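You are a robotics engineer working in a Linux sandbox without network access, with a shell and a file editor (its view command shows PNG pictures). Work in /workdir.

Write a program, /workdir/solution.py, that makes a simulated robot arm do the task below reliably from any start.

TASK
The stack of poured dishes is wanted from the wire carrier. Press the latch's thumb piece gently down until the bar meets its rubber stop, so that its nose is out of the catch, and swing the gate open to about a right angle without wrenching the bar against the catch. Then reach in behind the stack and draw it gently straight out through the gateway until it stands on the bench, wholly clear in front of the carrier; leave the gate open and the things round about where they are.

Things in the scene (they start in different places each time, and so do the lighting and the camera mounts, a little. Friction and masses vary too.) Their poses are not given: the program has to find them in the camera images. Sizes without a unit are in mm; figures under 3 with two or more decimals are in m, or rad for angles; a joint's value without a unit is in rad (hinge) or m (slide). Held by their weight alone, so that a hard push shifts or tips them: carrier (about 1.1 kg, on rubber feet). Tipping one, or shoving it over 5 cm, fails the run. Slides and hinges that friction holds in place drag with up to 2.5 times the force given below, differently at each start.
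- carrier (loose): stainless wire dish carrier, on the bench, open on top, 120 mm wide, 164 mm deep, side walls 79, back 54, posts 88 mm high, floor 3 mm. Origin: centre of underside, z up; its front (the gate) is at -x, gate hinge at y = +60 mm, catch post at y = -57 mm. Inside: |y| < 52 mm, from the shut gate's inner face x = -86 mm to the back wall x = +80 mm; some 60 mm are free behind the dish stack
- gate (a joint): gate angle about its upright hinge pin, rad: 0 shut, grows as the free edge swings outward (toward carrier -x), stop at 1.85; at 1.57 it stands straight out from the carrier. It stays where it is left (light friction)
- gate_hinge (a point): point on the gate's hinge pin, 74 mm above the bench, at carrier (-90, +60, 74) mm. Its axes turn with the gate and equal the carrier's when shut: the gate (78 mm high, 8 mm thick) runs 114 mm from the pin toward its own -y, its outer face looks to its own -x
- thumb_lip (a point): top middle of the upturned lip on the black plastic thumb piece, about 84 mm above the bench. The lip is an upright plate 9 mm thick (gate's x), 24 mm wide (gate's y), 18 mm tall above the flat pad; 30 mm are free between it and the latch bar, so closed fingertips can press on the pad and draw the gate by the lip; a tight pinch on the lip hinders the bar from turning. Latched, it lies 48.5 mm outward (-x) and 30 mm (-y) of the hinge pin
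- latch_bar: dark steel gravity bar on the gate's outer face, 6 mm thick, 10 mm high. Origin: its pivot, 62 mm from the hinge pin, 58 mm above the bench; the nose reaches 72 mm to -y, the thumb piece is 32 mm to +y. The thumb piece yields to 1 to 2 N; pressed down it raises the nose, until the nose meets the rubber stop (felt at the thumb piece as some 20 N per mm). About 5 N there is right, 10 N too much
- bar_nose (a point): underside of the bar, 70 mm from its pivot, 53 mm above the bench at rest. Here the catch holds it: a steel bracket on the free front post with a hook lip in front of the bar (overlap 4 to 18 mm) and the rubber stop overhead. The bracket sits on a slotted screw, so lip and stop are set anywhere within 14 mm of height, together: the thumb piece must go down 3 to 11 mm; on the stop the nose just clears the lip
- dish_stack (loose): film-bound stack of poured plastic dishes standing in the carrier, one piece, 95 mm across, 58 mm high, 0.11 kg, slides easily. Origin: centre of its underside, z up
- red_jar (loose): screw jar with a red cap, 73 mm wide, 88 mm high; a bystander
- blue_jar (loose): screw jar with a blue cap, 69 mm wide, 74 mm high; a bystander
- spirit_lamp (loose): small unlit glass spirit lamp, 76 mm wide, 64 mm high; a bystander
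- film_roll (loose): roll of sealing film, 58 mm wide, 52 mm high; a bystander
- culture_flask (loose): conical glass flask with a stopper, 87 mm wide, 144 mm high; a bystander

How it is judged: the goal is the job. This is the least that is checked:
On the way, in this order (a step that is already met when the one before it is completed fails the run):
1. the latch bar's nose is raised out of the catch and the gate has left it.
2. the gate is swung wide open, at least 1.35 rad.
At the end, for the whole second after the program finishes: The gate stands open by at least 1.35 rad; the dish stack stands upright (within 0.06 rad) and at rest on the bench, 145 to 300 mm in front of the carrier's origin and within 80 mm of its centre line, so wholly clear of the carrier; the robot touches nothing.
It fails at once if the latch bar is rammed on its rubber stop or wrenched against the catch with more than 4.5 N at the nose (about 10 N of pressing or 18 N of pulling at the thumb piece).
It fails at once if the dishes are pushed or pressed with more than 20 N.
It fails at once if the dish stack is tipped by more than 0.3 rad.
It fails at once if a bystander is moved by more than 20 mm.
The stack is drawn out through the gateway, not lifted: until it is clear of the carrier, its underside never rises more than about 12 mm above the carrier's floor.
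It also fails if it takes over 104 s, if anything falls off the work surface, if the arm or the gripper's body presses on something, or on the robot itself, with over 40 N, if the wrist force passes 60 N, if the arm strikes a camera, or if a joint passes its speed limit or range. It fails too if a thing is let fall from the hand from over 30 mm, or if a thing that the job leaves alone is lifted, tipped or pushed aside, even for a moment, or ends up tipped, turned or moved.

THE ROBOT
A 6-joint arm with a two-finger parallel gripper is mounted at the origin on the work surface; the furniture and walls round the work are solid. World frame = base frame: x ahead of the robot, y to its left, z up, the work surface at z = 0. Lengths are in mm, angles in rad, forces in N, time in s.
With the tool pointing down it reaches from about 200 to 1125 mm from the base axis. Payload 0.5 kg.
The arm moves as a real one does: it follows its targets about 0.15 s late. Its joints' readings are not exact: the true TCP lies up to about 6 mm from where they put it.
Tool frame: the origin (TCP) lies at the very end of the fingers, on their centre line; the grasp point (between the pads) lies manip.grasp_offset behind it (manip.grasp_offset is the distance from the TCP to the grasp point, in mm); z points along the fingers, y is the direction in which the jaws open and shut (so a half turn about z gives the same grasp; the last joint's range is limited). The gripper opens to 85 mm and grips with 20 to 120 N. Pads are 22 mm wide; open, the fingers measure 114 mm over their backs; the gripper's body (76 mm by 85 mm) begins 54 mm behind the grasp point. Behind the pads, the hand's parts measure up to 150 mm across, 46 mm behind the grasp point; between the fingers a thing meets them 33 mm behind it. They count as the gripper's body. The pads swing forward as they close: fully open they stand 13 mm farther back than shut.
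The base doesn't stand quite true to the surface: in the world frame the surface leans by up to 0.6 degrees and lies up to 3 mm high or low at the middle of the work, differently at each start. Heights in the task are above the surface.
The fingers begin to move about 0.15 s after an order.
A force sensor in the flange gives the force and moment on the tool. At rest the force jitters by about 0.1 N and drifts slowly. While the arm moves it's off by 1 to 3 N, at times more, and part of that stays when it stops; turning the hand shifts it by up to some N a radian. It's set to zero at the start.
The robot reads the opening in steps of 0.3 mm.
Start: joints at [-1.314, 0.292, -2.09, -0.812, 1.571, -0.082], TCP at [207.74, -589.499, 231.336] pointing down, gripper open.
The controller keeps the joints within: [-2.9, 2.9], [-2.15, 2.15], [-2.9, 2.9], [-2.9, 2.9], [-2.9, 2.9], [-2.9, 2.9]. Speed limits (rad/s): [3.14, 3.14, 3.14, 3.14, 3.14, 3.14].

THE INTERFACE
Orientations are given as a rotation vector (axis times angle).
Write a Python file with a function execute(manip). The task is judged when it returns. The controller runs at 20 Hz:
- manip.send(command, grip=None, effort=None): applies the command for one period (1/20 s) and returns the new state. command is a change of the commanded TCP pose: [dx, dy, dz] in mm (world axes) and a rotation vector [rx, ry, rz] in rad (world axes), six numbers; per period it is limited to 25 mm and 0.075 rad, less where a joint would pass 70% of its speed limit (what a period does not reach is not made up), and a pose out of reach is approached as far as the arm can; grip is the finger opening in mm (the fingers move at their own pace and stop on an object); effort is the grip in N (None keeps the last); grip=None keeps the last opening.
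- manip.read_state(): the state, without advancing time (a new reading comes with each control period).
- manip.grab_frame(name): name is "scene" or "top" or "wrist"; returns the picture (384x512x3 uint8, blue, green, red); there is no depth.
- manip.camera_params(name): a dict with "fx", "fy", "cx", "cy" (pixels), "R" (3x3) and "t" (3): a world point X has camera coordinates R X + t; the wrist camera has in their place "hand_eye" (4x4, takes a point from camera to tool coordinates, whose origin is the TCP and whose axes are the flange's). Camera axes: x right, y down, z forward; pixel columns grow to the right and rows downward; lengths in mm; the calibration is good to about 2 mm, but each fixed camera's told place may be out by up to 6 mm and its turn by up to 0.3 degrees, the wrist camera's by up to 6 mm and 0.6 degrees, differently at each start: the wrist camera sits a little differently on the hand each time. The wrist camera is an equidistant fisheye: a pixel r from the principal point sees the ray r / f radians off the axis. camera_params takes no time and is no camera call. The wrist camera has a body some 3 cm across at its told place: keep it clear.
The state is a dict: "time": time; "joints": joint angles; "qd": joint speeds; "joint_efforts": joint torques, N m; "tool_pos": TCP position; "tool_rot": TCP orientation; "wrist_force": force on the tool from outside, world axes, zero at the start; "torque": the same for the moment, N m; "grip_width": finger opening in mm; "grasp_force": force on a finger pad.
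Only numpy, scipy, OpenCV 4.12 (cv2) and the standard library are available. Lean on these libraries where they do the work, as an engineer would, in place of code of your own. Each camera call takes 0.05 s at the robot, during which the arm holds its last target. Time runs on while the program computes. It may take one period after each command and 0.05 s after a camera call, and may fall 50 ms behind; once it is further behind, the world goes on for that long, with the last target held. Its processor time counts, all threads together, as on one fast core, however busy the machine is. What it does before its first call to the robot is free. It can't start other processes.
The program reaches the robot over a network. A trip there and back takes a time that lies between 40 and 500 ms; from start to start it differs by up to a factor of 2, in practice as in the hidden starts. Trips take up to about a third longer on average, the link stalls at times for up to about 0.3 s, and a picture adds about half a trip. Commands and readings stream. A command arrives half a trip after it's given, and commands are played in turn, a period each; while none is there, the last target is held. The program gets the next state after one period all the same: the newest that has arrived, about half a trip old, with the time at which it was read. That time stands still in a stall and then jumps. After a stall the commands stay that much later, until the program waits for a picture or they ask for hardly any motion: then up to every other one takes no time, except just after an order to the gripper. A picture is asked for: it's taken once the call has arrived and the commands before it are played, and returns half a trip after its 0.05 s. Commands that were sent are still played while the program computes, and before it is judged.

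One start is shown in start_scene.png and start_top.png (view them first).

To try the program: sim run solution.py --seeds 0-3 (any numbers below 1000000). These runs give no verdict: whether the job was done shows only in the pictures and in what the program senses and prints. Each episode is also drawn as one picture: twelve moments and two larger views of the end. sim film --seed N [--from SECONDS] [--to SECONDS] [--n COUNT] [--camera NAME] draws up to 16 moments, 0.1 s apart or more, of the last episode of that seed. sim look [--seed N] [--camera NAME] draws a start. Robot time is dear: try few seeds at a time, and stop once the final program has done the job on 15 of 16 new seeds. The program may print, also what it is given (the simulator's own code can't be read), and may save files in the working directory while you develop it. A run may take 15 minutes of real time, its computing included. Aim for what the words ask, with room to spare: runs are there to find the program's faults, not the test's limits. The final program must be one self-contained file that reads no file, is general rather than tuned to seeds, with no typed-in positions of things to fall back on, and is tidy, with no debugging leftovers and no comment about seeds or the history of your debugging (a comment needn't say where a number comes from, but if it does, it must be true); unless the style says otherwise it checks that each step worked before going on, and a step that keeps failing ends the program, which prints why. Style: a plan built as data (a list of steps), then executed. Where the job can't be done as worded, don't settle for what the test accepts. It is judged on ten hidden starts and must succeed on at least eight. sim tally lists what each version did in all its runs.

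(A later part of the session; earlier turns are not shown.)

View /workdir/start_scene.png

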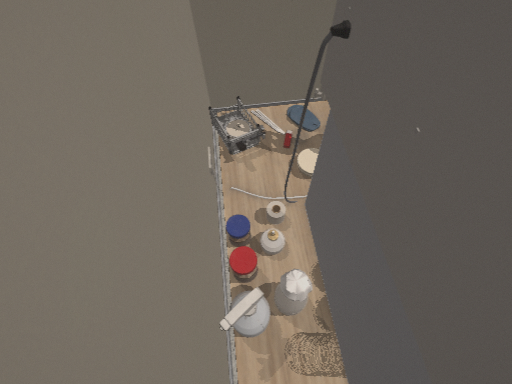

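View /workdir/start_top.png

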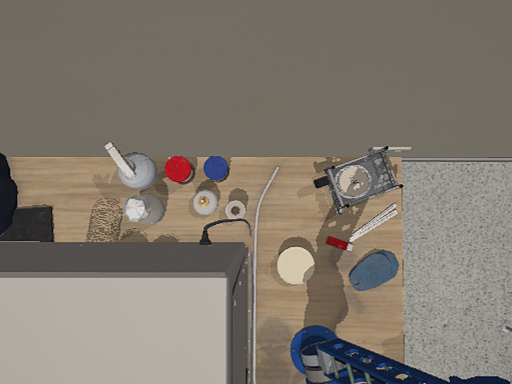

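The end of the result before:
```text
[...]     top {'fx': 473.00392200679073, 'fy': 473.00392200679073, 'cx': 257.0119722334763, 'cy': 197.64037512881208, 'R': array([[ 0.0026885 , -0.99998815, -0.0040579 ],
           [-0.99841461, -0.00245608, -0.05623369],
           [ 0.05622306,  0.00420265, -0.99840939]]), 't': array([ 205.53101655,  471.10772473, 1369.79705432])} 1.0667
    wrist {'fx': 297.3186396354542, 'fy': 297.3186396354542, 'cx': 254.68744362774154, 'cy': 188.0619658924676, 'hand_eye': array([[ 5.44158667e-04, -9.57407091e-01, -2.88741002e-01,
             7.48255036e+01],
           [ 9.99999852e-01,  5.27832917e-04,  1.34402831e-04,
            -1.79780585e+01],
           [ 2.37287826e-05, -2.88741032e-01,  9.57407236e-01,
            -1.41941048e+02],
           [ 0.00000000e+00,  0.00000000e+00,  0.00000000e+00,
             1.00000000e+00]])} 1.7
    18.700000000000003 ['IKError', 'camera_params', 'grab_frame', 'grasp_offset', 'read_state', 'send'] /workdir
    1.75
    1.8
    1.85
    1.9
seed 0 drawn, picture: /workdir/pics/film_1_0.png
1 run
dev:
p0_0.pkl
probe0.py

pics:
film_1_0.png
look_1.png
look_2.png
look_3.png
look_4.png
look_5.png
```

```bash
cd /workdir; cat > dev/v0.py <<'E'
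import pickle,cv2,numpy as np
d=pickle.load(open('dev/p0_0.pkl','rb'))
for n in('scene','top'):
    p=d[n+'_p'];print(n,-p['R'].T@p['t'])
def ortho(img,p,z,x0,x1,y0,y1,s):
    xs=np.arange(x1,x0,-1/s);ys=np.arange(y1,y0,-1/s)
    X,Y=np.meshgrid(xs,ys,indexing='ij')
    P=np.stack([X,Y,np.full_like(X,z)],-1)@p['R'].T+p['t']
    u=p['fx']*P[...,0]/P[...,2]+p['cx'];v=p['fy']*P[...,1]/P[...,2]+p['cy']
    o=cv2.remap(img,u.astype('f4'),v.astype('f4'),cv2.INTER_CUBIC)
    for x in range(int(x0//100*100),x1,100):
        r=int((x1-x)*s);cv2.line(o,(0,r),(15,r),(0,255,0));cv2.putText(o,str(x),(15,r),0,.4,(0,255,0))
    for y in range(int(y0//100*100),y1,100):
        r=int((y1-y)*s);cv2.line(o,(r,0),(r,15),(0,255,0));cv2.putText(o,str(y),(r,25),0,.4,(0,255,0))
    return o
a=ortho(d['top'],d['top_p'],0,-100,700,-400,700,1)
cv2.imwrite('dev/a.png',a)
a=cv2.resize(d['top'][120:260,290:430],None,fx=6,fy=6,interpolation=cv2.INTER_CUBIC)
b=cv2.resize(d['scene'][80:220,180:320],None,fx=6,fy=6,interpolation=cv2.INTER_CUBIC)
cv2.imwrite('dev/b.png',np.hstack([a,b]))
E
python3 dev/v0.py
```

View /workdir/dev/a.png

View /workdir/dev/b.png

View /workdir/pics/film_1_0.png

```text
scene [506.31763539 598.35159577 806.47205619]
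top [ 392.79408364  200.92888442 1394.94438898]
```

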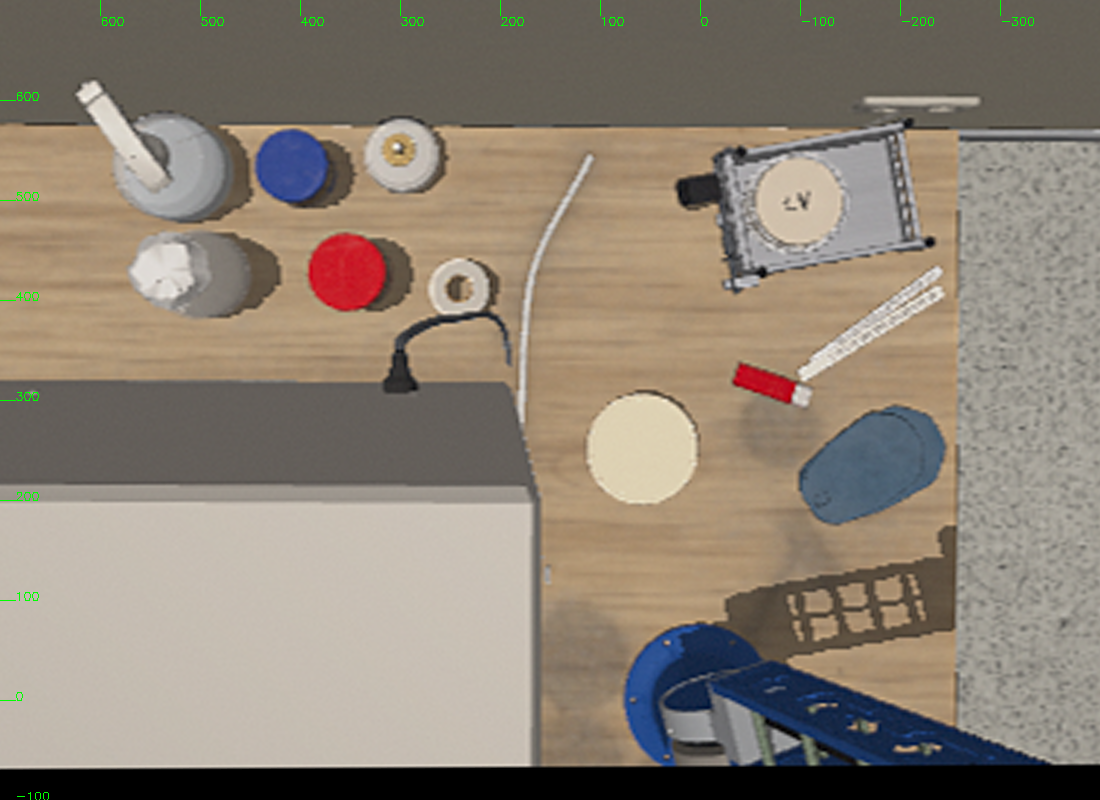

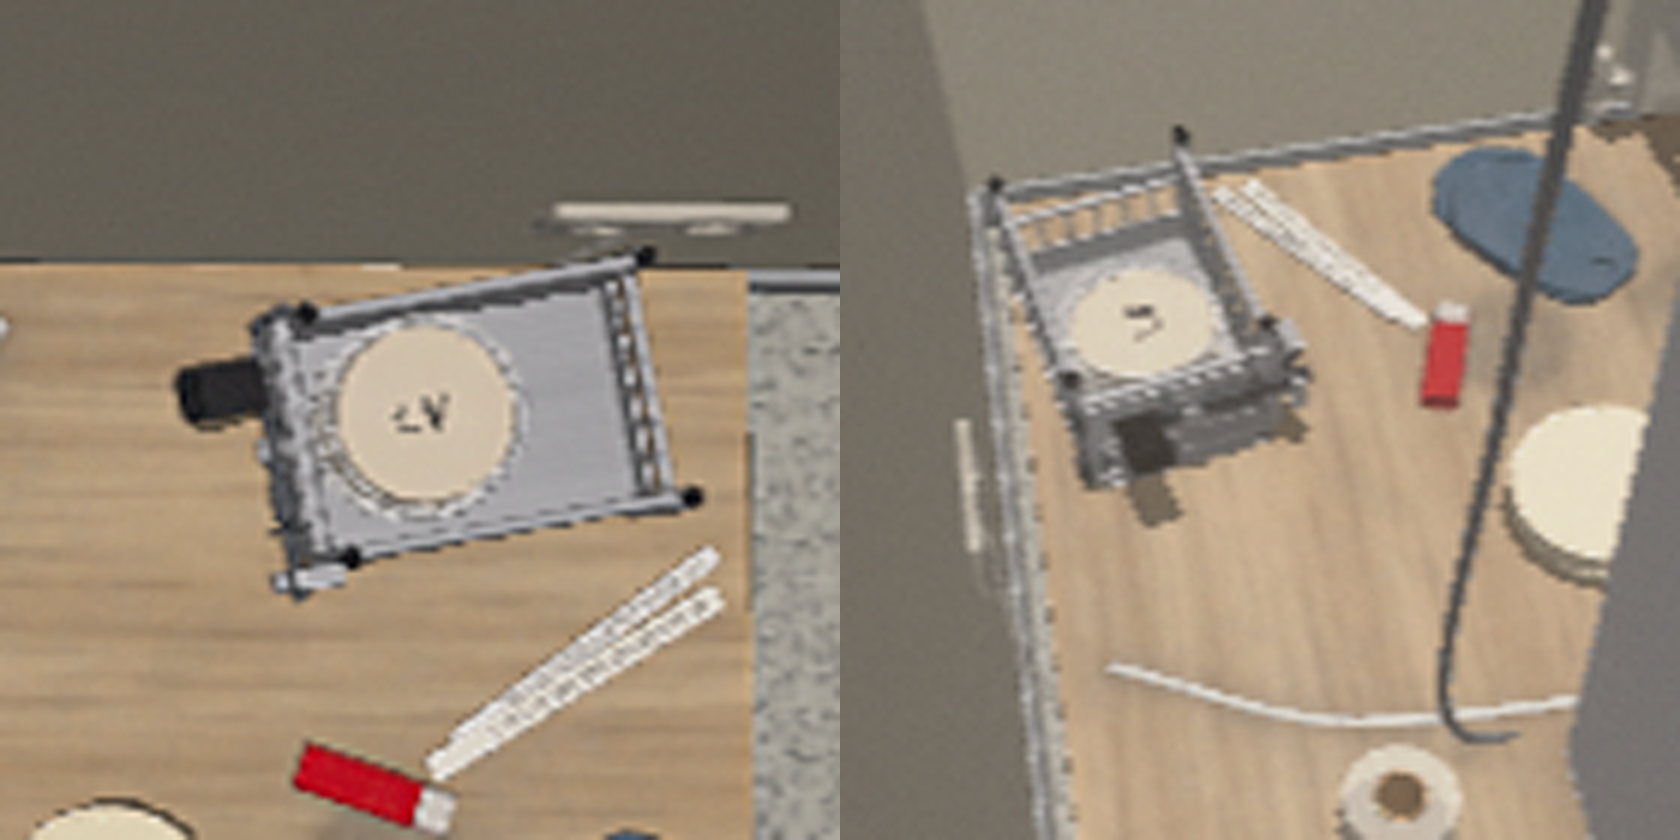

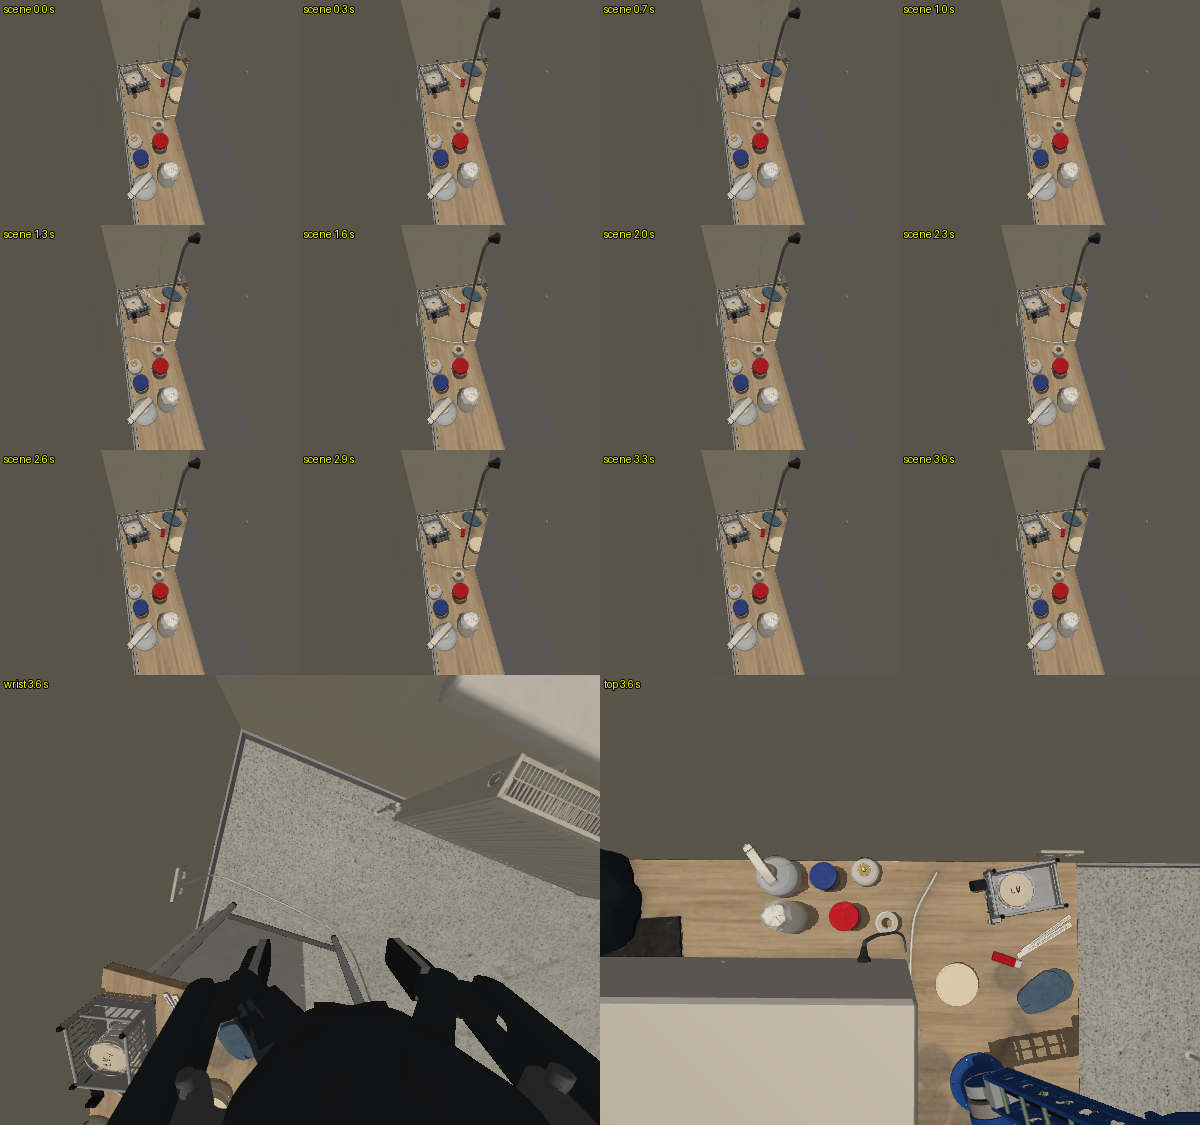

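```bash
cd /workdir; cat > dev/tri.py <<'E'
import pickle,cv2,numpy as np
d=pickle.load(open('dev/p0_0.pkl','rb'))
def ray(n,u,v):
    p=d[n+'_p'];return -p['R'].T@p['t'],p['R'].T@np.array([(u-p['cx'])/p['fx'],(v-p['cy'])/p['fy'],1])
def tri(a,b):
    A=np.zeros((3,3));B=np.zeros(3)
    for o,r in(a,b):
        r=r/np.linalg.norm(r);M=np.eye(3)-np.outer(r,r);A+=M;B+=M@o
    return np.linalg.solve(A,B).round(1)
T=lambda x,y:ray('top',(x+.5)/6-.5+290,(y+.5)/6-.5+120)
S=lambda x,y:ray('scene',(x-840+.5)/6-.5+180,(y+.5)/6-.5+80)
print('socket',tri(T(556,212),S(977,550)),tri(T(790,212),S(962,422)))
print('caps',tri(T(646,256),S(996,185)),tri(T(692,496),S(1180,134)),tri(T(307,315),S(1071,379)),tri(T(350,557),S(1268,323)))
print('lamp head',tri(ray('top',205,240),ray('scene',334,20)))
for x in (500,600,800):
  o,r=T(x,265);print(o-r*o[2]/r[2])
o,r=T(800,272);print('skirt',o-r*(o[2]+800)/r[2])
E
python3 dev/tri.py; for s in 1 2 3 4 5 6 7 8 9 10 11 12; do sim look --seed $s --camera top; done
python3 - <<'E'
import cv2,numpy as np
ims=[cv2.resize(cv2.imread(f'/workdir/pics/look_{i}.png')[110:260,230:430],None,fx=2,fy=2,interpolation=cv2.INTER_CUBIC) for i in range(6,18)]
cv2.imwrite('/workdir/dev/a.png',np.vstack([np.hstack(ims[i:i+4]) for i in (0,4,8)]))
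E
```

View /workdir/dev/a.png

```text
socket [ 650.3 -264.7 -385.9] [ 653.2 -417.  -400.2]
caps [ 561.5 -182.7   85.6] [ 449.6 -200.8   89.2] [533.9 -25.1  88. ] [422.1 -43.5  89.4]
lamp head [365.5 288.9 627.1]
[ 572.76177966 -136.33572455    0.        ]
[ 572.86867163 -185.65997633    0.        ]
[ 573.08236348 -284.26598634    0.        ]
skirt [ 671.01082484 -562.43206155 -800.        ]
picture: /workdir/pics/look_6.png
picture: /workdir/pics/look_7.png
picture: /workdir/pics/look_8.png
picture: /workdir/pics/look_9.png
picture: /workdir/pics/look_10.png
picture: /workdir/pics/look_11.png
picture: /workdir/pics/look_12.png
picture: /workdir/pics/look_13.png
picture: /workdir/pics/look_14.png
picture: /workdir/pics/look_15.png
picture: /workdir/pics/look_16.png
picture: /workdir/pics/look_17.png
```

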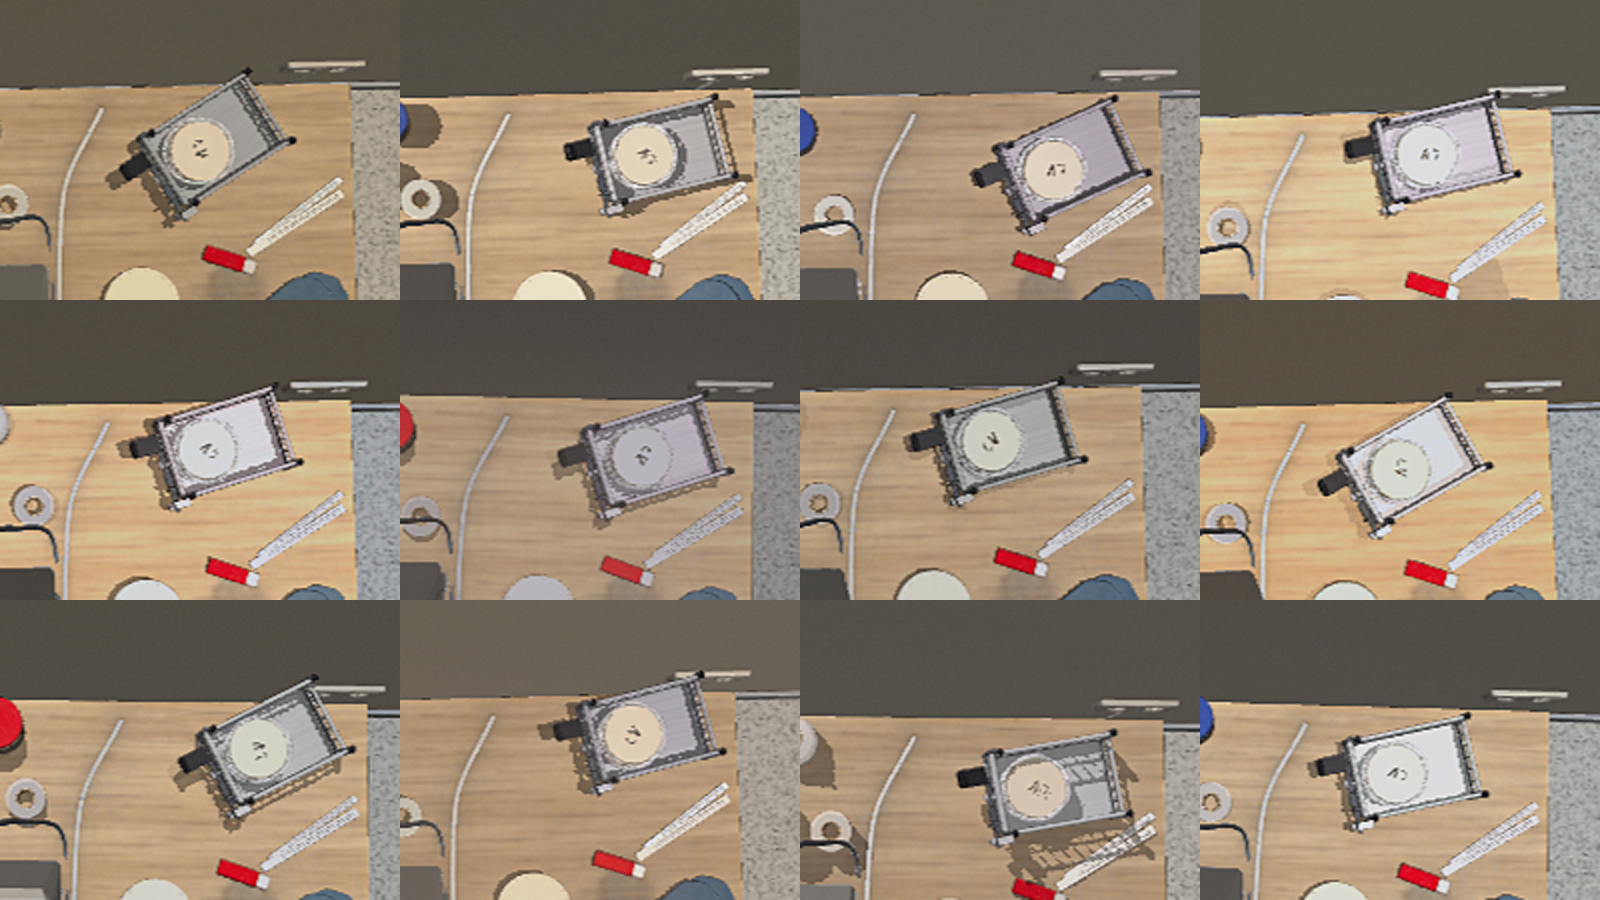

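```bash
cd /workdir; cat > dev/coarse.py <<'E'
import numpy as np, cv2
CAPS=np.array([[-80,57,88],[-80,-57,88],[80,57,88],[80,-57,88.]])
def rz(a):
    c,s=np.cos(a),np.sin(a);return np.array([[c,-s,0],[s,c,0],[0,0,1]])
def coarse(img,p,dbg=False):
    step=2.0
    xs=np.arange(150,800,step);ys=np.arange(-500,500,step)
    X,Y=np.meshgrid(xs,ys,indexing='ij')
    P=np.stack([X,Y,np.full_like(X,86)],-1)@p['R'].T+p['t']
    u=p['fx']*P[...,0]/P[...,2]+p['cx'];v=p['fy']*P[...,1]/P[...,2]+p['cy']
    g=np.log(img.max(2).astype('f4')+15)
    o=cv2.remap(g,u.astype('f4'),v.astype('f4'),cv2.INTER_LINEAR,borderMode=cv2.BORDER_REPLICATE)
    disc=lambda d:cv2.getStructuringElement(cv2.MORPH_ELLIPSE,(d,d))
    small=np.minimum(cv2.morphologyEx(cv2.GaussianBlur(o,(0,0),1),cv2.MORPH_BLACKHAT,disc(11)),.7)
    big=np.minimum(cv2.morphologyEx(cv2.GaussianBlur(o,(0,0),2.5),cv2.MORPH_BLACKHAT,disc(25)),1.0)
    big=cv2.erode(big,disc(5))
    m=80;best=[]
    S=np.pad(small,m);B=np.pad(big,m);H,W=small.shape
    def sh(A,q):
        i,j=np.rint(q[:2]/step).astype(int)+m;return A[i:i+H,j:j+W]
    for a in np.radians(np.arange(-180,180,2)):
        R=rz(a);t=[sh(S,R@c) for c in CAPS]+[sh(B,R@np.array([-126,30,0]))]
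        sc=sum(t)+2*np.minimum.reduce(t)
        k=np.unravel_index(sc.argmax(),sc.shape);best.append((sc[k],xs[k[0]],ys[k[1]],a))
    best.sort(reverse=True)
    if dbg:
        other=[b for b in best if abs(b[3]-best[0][3])>.2 or np.hypot(b[1]-best[0][1],b[2]-best[0][2])>20]
        print(np.round(best[0],2),np.round(other[0],2))
    return best[0]
if __name__=='__main__':
    import pickle,time
    d=pickle.load(open('dev/p0_0.pkl','rb'))
    t=time.time();coarse(d['top'],d['top_p'],1);print(time.time()-t)
    for i in range(6,18):coarse(cv2.imread(f'pics/look_{i}.png'),d['top_p'],1)
    coarse(cv2.imread('start_top.png'),d['top_p'],1)
E
python3 dev/coarse.py
```

```text
[   5.2   496.   -116.     -1.36] [   2.81  496.   -116.      1.78]
0.21996736526489258
[  5.11 522.   -26.    -1.01] [  2.88 524.   -24.     2.13]
[  5.2  502.   -94.    -1.33] [  3.12 518.   -80.    -1.15]
[   4.94  490.   -100.     -1.15] [   2.83  494.   -104.      1.99]
[  5.2  506.   -66.    -1.33] [  2.8  508.   -66.     1.78]
[  4.33 516.   -42.    -1.26] [  2.6  516.   -42.     1.88]
[  4.78 504.   -84.    -1.26] [  2.77 504.   -84.     1.88]
[  4.91 522.   -18.    -1.29] [  2.78 522.   -18.     1.85]
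[  5.07 490.   -22.    -1.05] [  2.8  492.   -20.     2.06]
[   4.93  518.   -112.     -1.12] [   3.13  518.   -110.      2.06]
[  4.99 536.   -72.    -1.29] [  2.82 536.   -76.     1.85]
[  5.2  458.   -84.    -1.36] [  2.8  458.   -84.     1.78]
[  5.07 478.   -22.    -1.36] [  2.86 480.   -26.     1.78]
[  5.2  524.   -96.    -1.22] [   2.88  526.   -100.      1.92]
```

```bash
cd /workdir; cat > dev/arm.py <<'E'
from scipy.spatial.transform import Rotation as Rot
import pickle,os
def down(yaw): return rz(yaw)@np.diag([1.,-1,-1])
class Arm:
    def __init__(s,m):
        s.m=m;s.s=m.read_state();s.p=s.s['tool_pos'].copy();s.R=Rot.from_rotvec(s.s['tool_rot']).as_matrix();s.log=[];s.views=[]
        s.yaw=np.arctan2(s.R[1,0],s.R[0,0])
    def step(s,p=None,R=None,grip=None):
        p=s.p if p is None else np.array(p,float);R=s.R if R is None else R
        s.s=s.m.send(np.r_[p-s.p,Rot.from_matrix(R@s.R.T).as_rotvec()],grip=grip);s.p=p;s.R=R
        s.log.append(dict(s.s,cmd=p.copy(),cyaw=s.yaw))
    def move(s,p,yaw,v=250,w=1.3,grip=None):
        p=np.array(p,float);p0=s.p.copy();y0=s.yaw
        n=int(max(np.linalg.norm(p-p0)/v,abs(yaw-y0)/w,.3)*1.57*20)+1
        for i in range(1,n+1):
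            u=.5-.5*np.cos(np.pi*i/n);s.yaw=y0+u*(yaw-y0);s.step(p0+u*(p-p0),down(s.yaw),grip)
    def wait(s,t,grip=None):
        for i in range(int(t*20)):s.step(grip=grip)
    def view(s,n='wrist'):
        im=s.m.grab_frame(n);st=s.m.read_state();s.views.append(dict(img=im,state=st,name=n,p=s.m.camera_params(n),cmd=s.p.copy(),yaw=s.yaw))
        print(round(st['time'],2),st['tool_pos'].round(2),s.p.round(2),st['joints'].round(2),st['wrist_force'].round(2))
    def save(s,tag,**k):
        i=0
        while os.path.exists(f'/workdir/dev/{tag}_{i}.pkl'): i+=1
        pickle.dump(dict(log=s.log,views=s.views,**k),open(f'/workdir/dev/{tag}_{i}.pkl','wb'))
E
(sed '/__main__/,$d' dev/coarse.py; cat dev/arm.py; cat <<'E'
def execute(manip):
    a=Arm(manip);a.view('top')
    _,x,y,th=coarse(a.views[0]['img'],a.views[0]['p'],1)
    W=lambda *q:np.array([x,y,0])+rz(th)@np.array(q,float)
    for k,(q,yaw) in enumerate([((-40,0,230),0),((-100,0,170),0),((-20,-30,190),np.pi/2),((-90,-30,135),np.pi/2),((-20,0,230),np.pi),((-90,0,160),np.pi),((-122,30,125),np.pi),((-122,30,100),np.pi)]):
        a.move(W(*q),th+yaw,grip=0 if k>0 else None,w=.9);a.wait(.4);a.view()
    a.view('scene');a.view('top')
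    # force offsets in free air at creeping speed
    p=a.p.copy();a.wait(1.5)
    for i in range(60):a.step(a.p+[0,0,.025])
    a.wait(1.5)
    for i in range(60):a.step(a.p-[0,0,.025])
    a.wait(1.5)
    a.step(a.p+[0,0,1]);a.wait(1.5);a.step(a.p-[0,0,1]);a.wait(1.5)
    a.save('p1',pose=(x,y,th))
E
) > dev/probe1.py; sim run dev/probe1.py --seeds 0-0
python3 - <<'E'
import pickle,cv2,numpy as np
d=pickle.load(open('/workdir/dev/p1_0.pkl','rb'))
v=[x['img'] for x in d['views'][1:10]]
cv2.imwrite('/workdir/dev/a.png',np.vstack([np.hstack(v[i:i+3]) for i in(0,3,6)]))
E
```

View /workdir/dev/a.png

```text
seed 0: ran (37.6 s, 0.34 s of it while the program computed)
  peaks (forces smoothed over 0.04 s; joint_speed as a share of its limit): {'wrist_N': 1.47, 'joint_speed': 0.3}
  printed:
    0.44 [ 207.52 -588.66  230.14] [ 207.52 -588.68  230.16] [-1.31  0.29 -2.09 -0.81  1.57 -0.08] [-0.37 -0.15  0.04]
    [   5.2  494.  -116.    -1.4] [   2.81  496.   -116.      1.78]
    5.44 [487.26 -77.53 231.08] [487.05 -76.61 230.  ] [-0.26  0.09 -2.36 -0.88  1.57  1.14] [ 0.27 -0.42 -0.12]
    7.03 [477.1  -18.32 171.45] [476.64 -17.52 170.  ] [-0.14  0.2  -2.45 -1.08  1.57  1.25] [ 1.1  -0.07 -0.2 ]
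    10.82 [ 461.17 -102.41  191.25] [ 460.98 -101.51  190.  ] [-0.33  0.15 -2.44 -1.02  1.57 -0.5 ] [-8.98 -4.71 -0.43]
    12.47 [449.27 -33.48 136.4 ] [448.83 -32.58 135.  ] [-0.19  0.27 -2.53 -1.23  1.57 -0.36] [-9.03 -4.42  0.24]
    16.27 [490.66 -97.19 231.17] [490.53 -96.3  230.  ] [-0.3   0.1  -2.34 -0.88  1.57 -2.04] [ -4.48 -14.47  -0.36]
    17.96 [478.82 -28.28 161.45] [478.37 -27.37 160.  ] [-0.17  0.23 -2.45 -1.11  1.57 -1.91] [ -4.32 -14.64  -0.08]
    19.49 [502.43   8.76 125.89] [502.36   9.36 125.  ] [-0.09  0.35 -2.43 -1.2   1.57 -1.83] [ -4.29 -14.99  -0.31]
    21.04 [502.6    8.72 101.01] [502.36   9.36 100.  ] [-0.09  0.41 -2.44 -1.28  1.57 -1.83] [ -3.88 -14.71   0.28]
    21.68 [502.55   8.75 101.01] [502.36   9.36 100.  ] [-0.09  0.41 -2.44 -1.28  1.57 -1.83] [ -3.84 -14.8    0.03]
    22.3 [502.54   8.75 100.99] [502.36   9.36 100.  ] [-0.09  0.41 -2.44 -1.28  1.57 -1.83] [ -3.88 -14.4    0.22]
seed 0 drawn, picture: /workdir/pics/film_2_0.png
1 run
```

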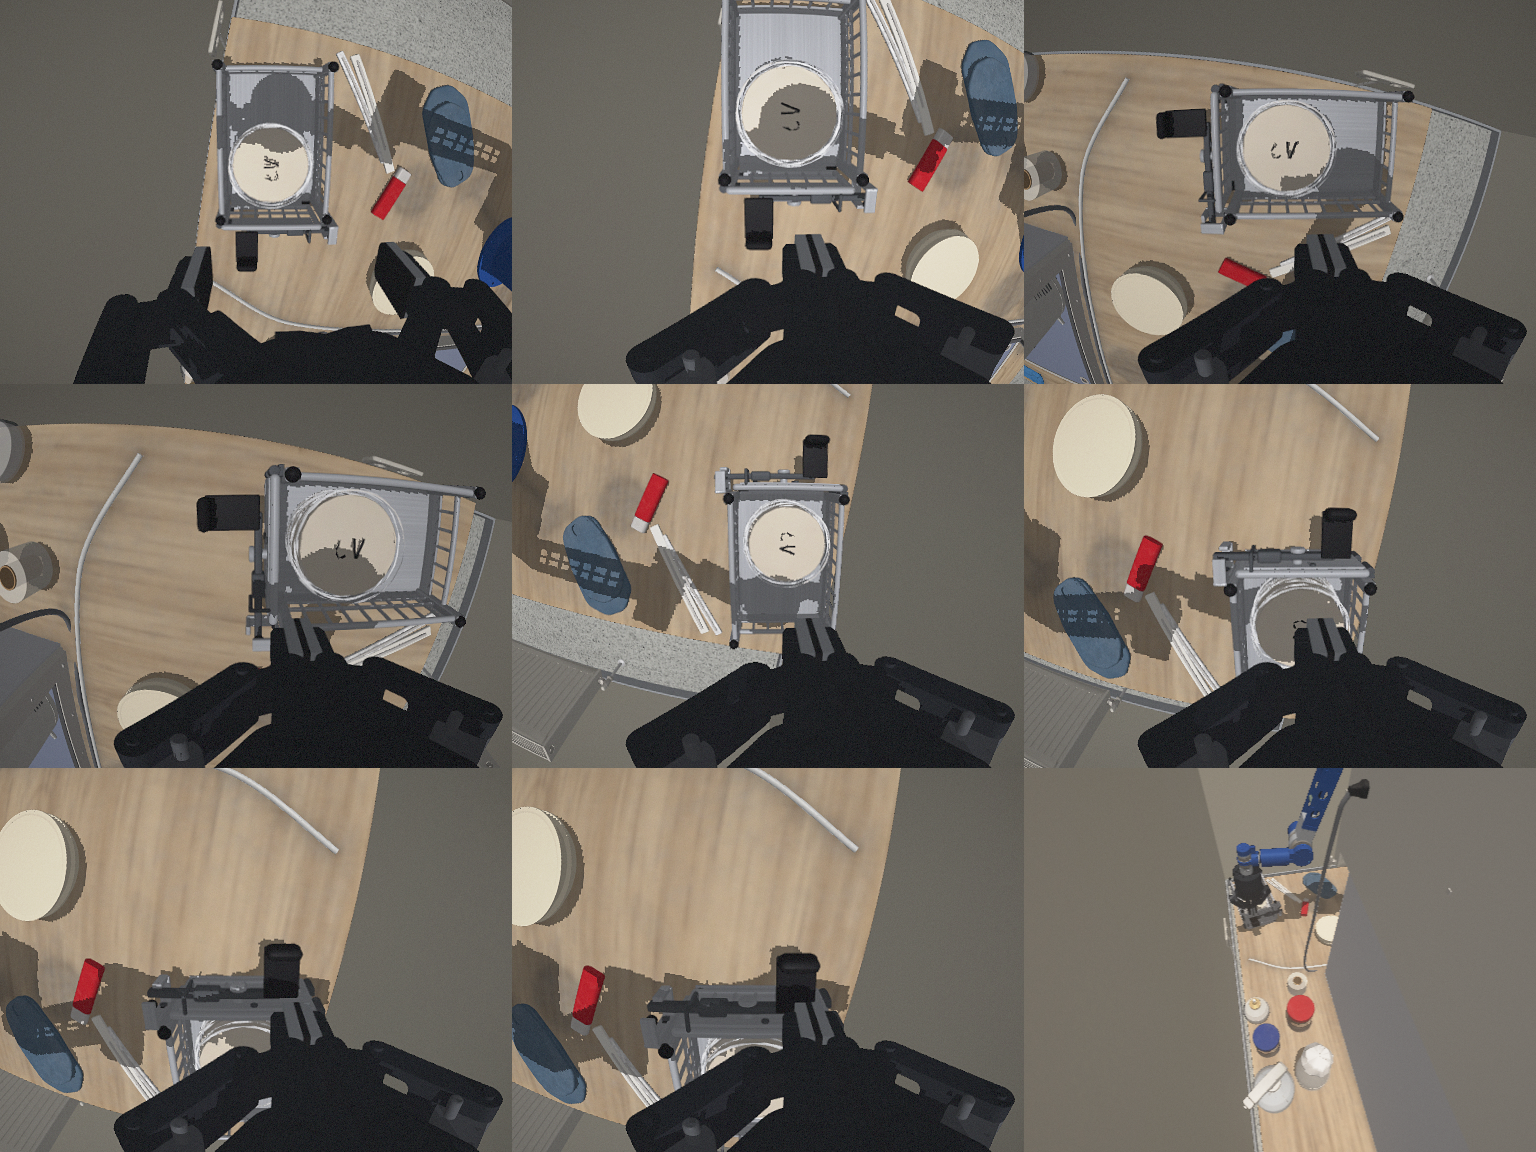

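```bash
cd /workdir; cat > dev/plot.py <<'E'
import numpy as np,cv2
def plot(series,fn,W=1500,H=230):
    out=[]
    for name,t,ys in series:
        im=np.full((H,W,3),255,np.uint8);ys=[np.asarray(y,float) for y in ys];t=np.asarray(t)
        lo=min(y.min() for y in ys);hi=max(y.max() for y in ys)+1e-9
        X=lambda t_:60+(t_-t.min())/(t.max()-t.min())*(W-70);Y=lambda y:H-20-(y-lo)/(hi-lo)*(H-40)
        for g in np.linspace(lo,hi,6):cv2.line(im,(60,int(Y(g))),(W,int(Y(g))),(220,)*3);cv2.putText(im,f'{g:.2f}',(0,int(Y(g))),0,.4,(0,0,0))
        st=max(1,int((t.max()-t.min())/25))
        for g in np.arange(np.ceil(t.min()),t.max(),st):cv2.line(im,(int(X(g)),0),(int(X(g)),H),(220,)*3);cv2.putText(im,f'{g:.0f}',(int(X(g)),H-4),0,.4,(0,0,0))
        for y,c in zip(ys,[(0,0,255),(0,150,0),(255,0,0),(0,0,0)]):cv2.polylines(im,[np.c_[X(t),Y(y)].astype('i4')],False,c,1,cv2.LINE_AA)
        cv2.putText(im,name,(70,14),0,.5,(0,0,0));out.append(im)
    cv2.imwrite(fn,np.vstack(out))
E
cat > dev/v1.py <<'E'
import pickle,cv2,numpy as np
from plot import plot
d=pickle.load(open('/workdir/dev/p1_0.pkl','rb'))
L=d['log'];G=lambda k:np.array([l[k] for l in L])
t=G('time');m=t>22.3
plot([('Fz all',t,[G('wrist_force')[:,2]]),('pos-cmd',t,np.clip((G('tool_pos')-G('cmd')).T,-3,3)),('z',t[m],[G('tool_pos')[m,2],G('cmd')[m,2]]),('Fz',t[m],[G('wrist_force')[m,2]]),('Fxy',t[m],(G('wrist_force')[m,:2]-G('wrist_force')[m,:2].mean(0)).T),('dt',t[1:],[np.clip(np.diff(t),0,.4)])],'/workdir/dev/a.png')
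v=[x['img'] for x in d['views'][1:10]]
def z(i,x,y):
    im=v[i][y:y+130,x:x+200];im=(255*(im/255.)**.6).astype('u1');return cv2.resize(im,None,fx=4,fy=4,interpolation=cv2.INTER_CUBIC)
cv2.imwrite('/workdir/dev/b.png',np.vstack([np.hstack([z(1,190,160),z(3,160,60)]),np.hstack([z(5,170,110),z(7,130,170)])]))
print(G('grip_width')[-1],G('grasp_force')[-1])
E
cd dev; python3 v1.py
```

View /workdir/dev/a.png

View /workdir/dev/b.png

```text
0.0 0.0
```

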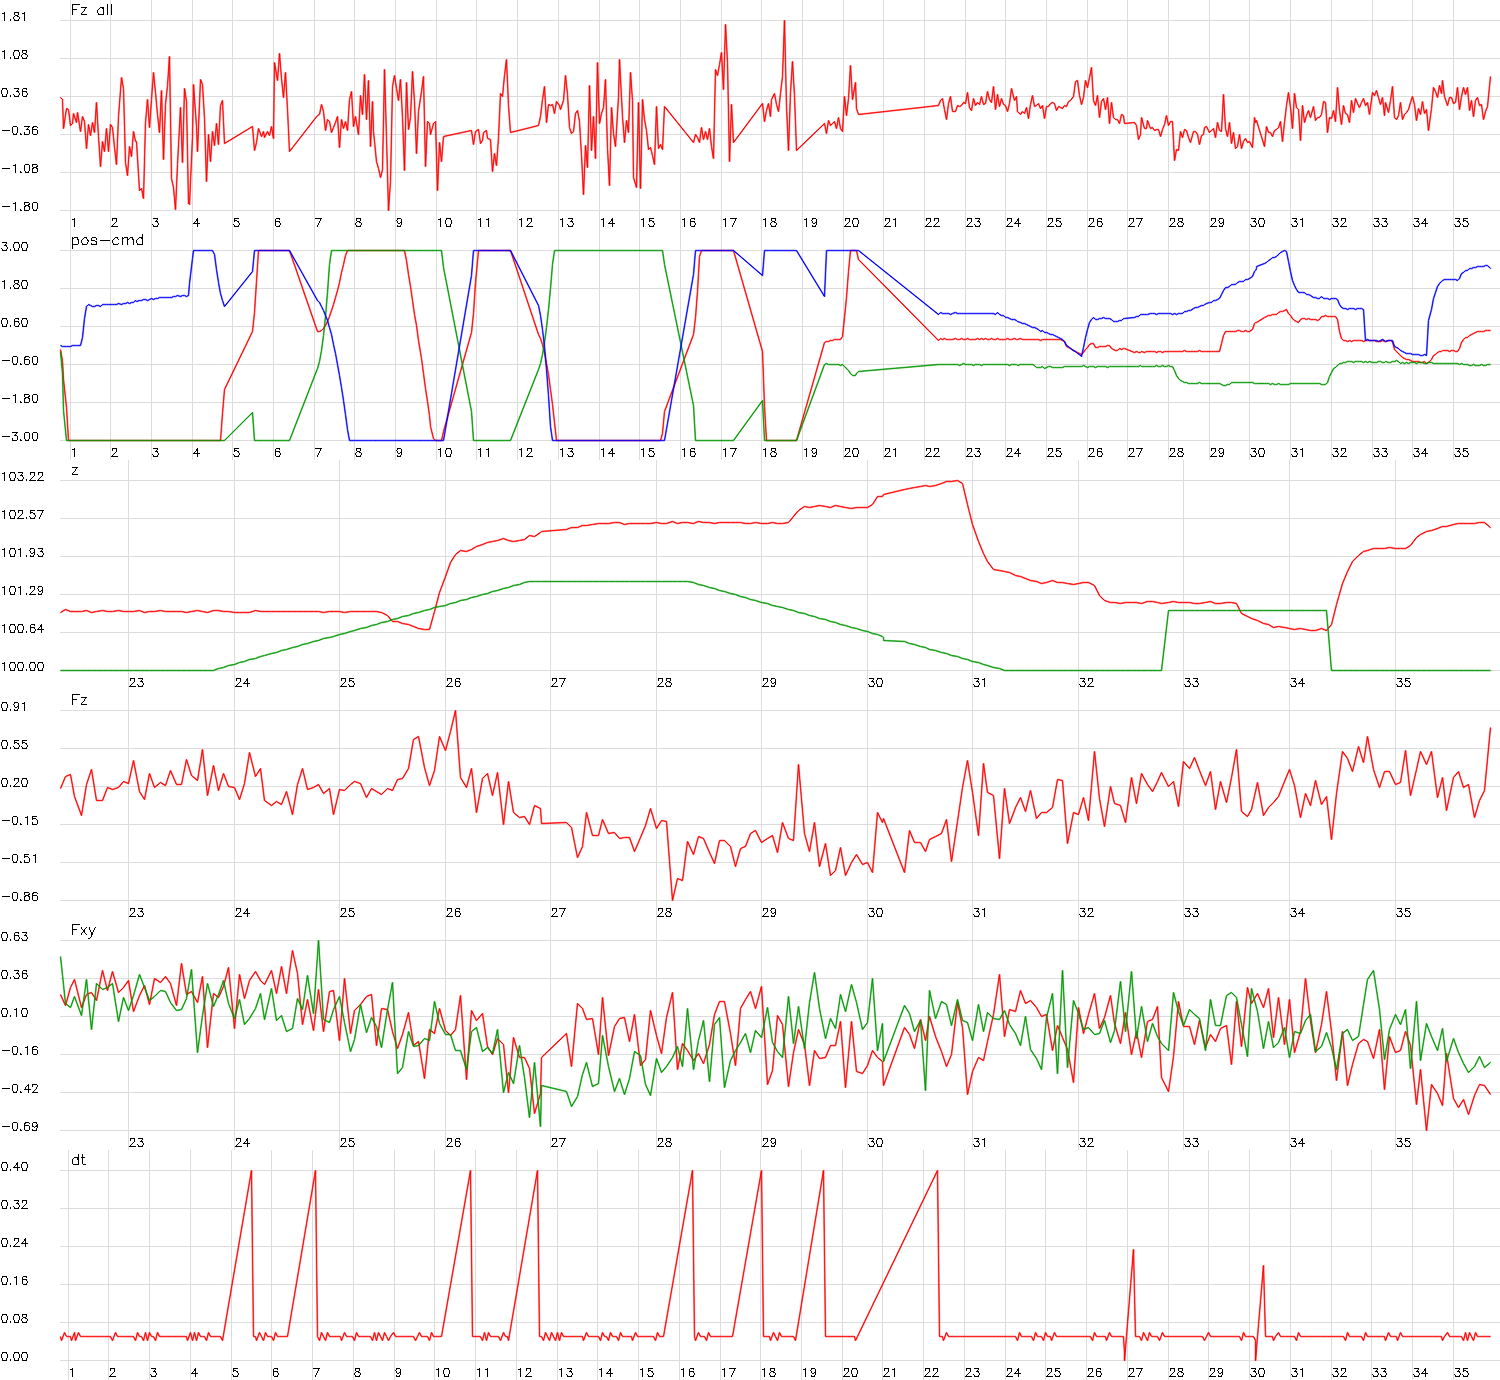

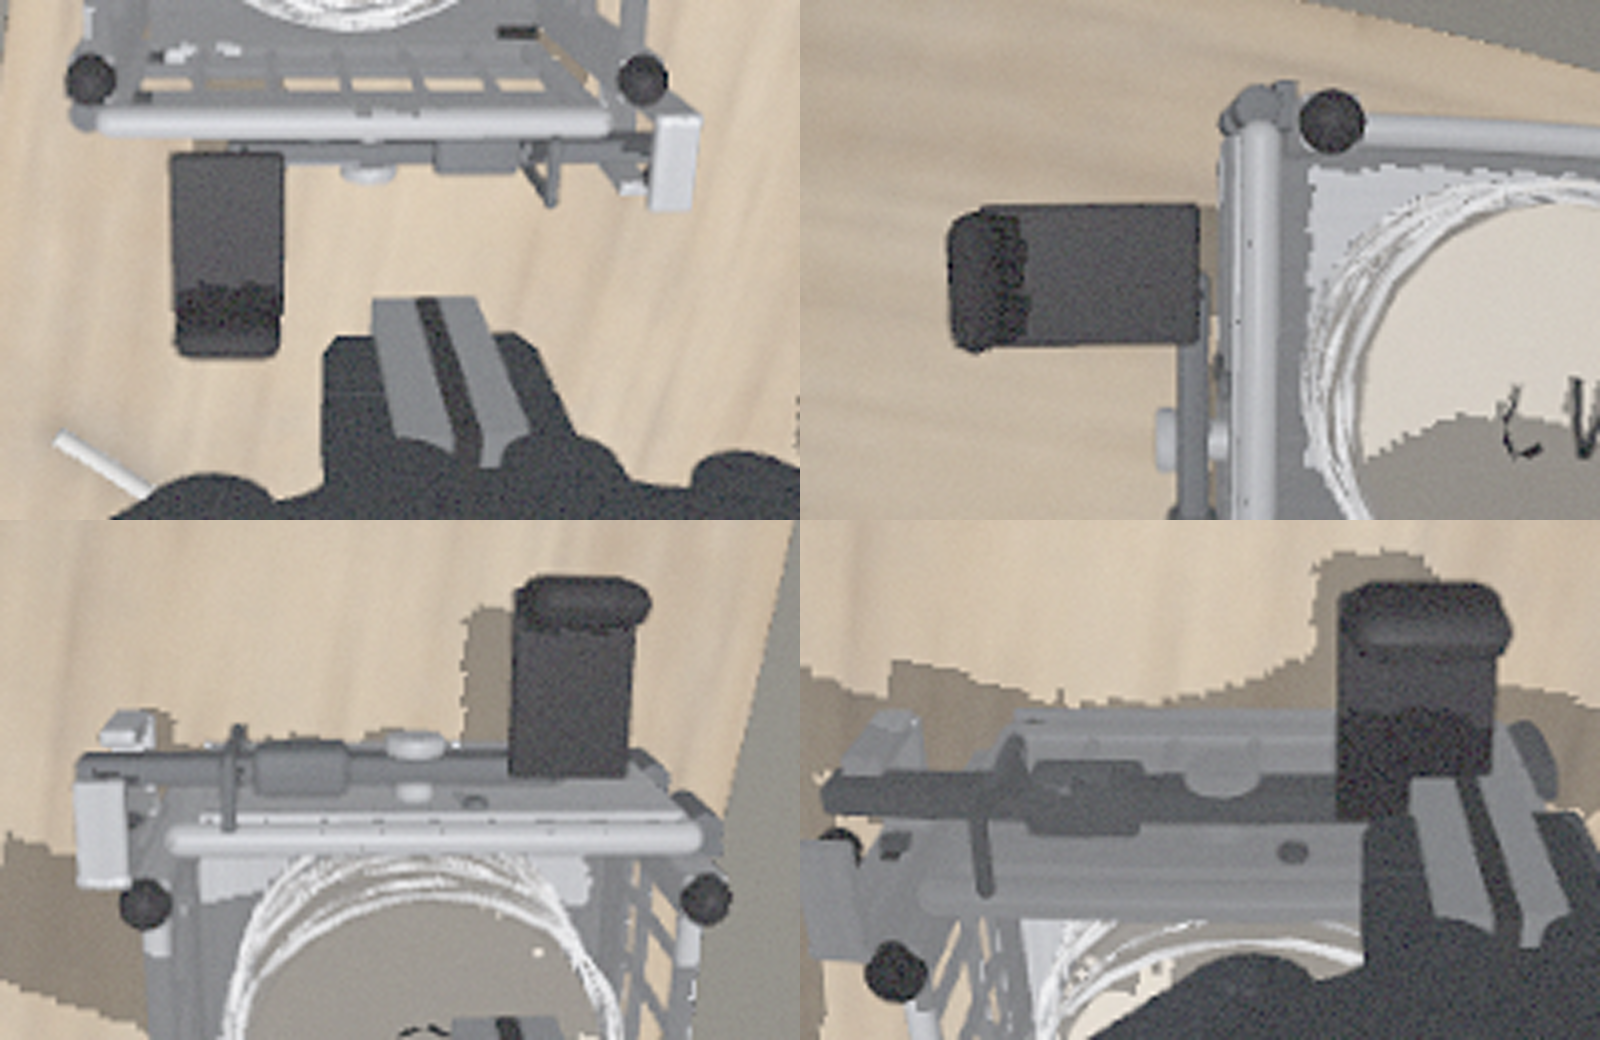

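```bash
cd /workdir/dev; cat > kin.py <<'E'
import pickle,numpy as np
from scipy.spatial.transform import Rotation as Rot
from scipy.optimize import least_squares
d=pickle.load(open('/workdir/dev/p1_0.pkl','rb'))
L=d['log'];G=lambda k:np.array([l[k] for l in L])
q=G('joints');P=G('tool_pos');Rm=Rot.from_rotvec(G('tool_rot'))
def fk(q,x):
    h,a0,l1,l2,l3,dy,lt,e=x
    a=q[:,1];b=q[:,1]-q[:,2];c=b+q[:,3]
    r=a0+l1*np.sin(a)+l2*np.sin(b)+l3*np.sin(c)+lt*np.cos(c)
    z=h+l1*np.cos(a)+l2*np.cos(b)+l3*np.cos(c)-lt*np.sin(c)
    y=dy+e*np.cos(q[:,4])
    return np.c_[r*np.cos(q[:,0])-y*np.sin(q[:,0]),r*np.sin(q[:,0])+y*np.cos(q[:,0]),z]
r=least_squares(lambda x:(fk(q,x)-P).ravel(),[150,0,500,500,100,50,250,250]);print(r.x.round(2),np.abs(r.fun).max())
X=r.x
def ik(p):
    def f(u):return fk(np.array([[u[0],u[1],u[2],np.pi/2-u[1]+u[2],np.pi/2,0]]),X)[0]-p
    u=least_squares(f,[-.2,.3,-2.4]).x;return np.r_[u,np.pi/2-u[1]+u[2],np.pi/2]
if __name__=='__main__':
    from plot import plot
    t=G('time');qc=np.array([ik(p) for p in G('cmd')]);m=t>22.3;E=G('joint_efforts')
    S=[]
    for j in range(4):
        S+=[(f'q{j+1}',t[m],[1e3*(q[m,j]-qc[m,j][0]),1e3*(qc[m,j]-qc[m,j][0])]),(f'tau{j+1}',t[m],[E[m,j]])]
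    plot(S,'a.png',H=170)
    print(qc[m][0],q[m][0])
E
python3 kin.py
```

View /workdir/dev/a.png

```text
[ 241.87   -0.    557.43  458.91  146.59   51.08  211.54 -211.54] 0.00048505504025797563
[-0.08321659  0.41471285 -2.44273478 -1.28665131  1.57079633] [-0.08560976  0.41199957 -2.44170686 -1.28205096  1.57358066 -1.83118698]
```

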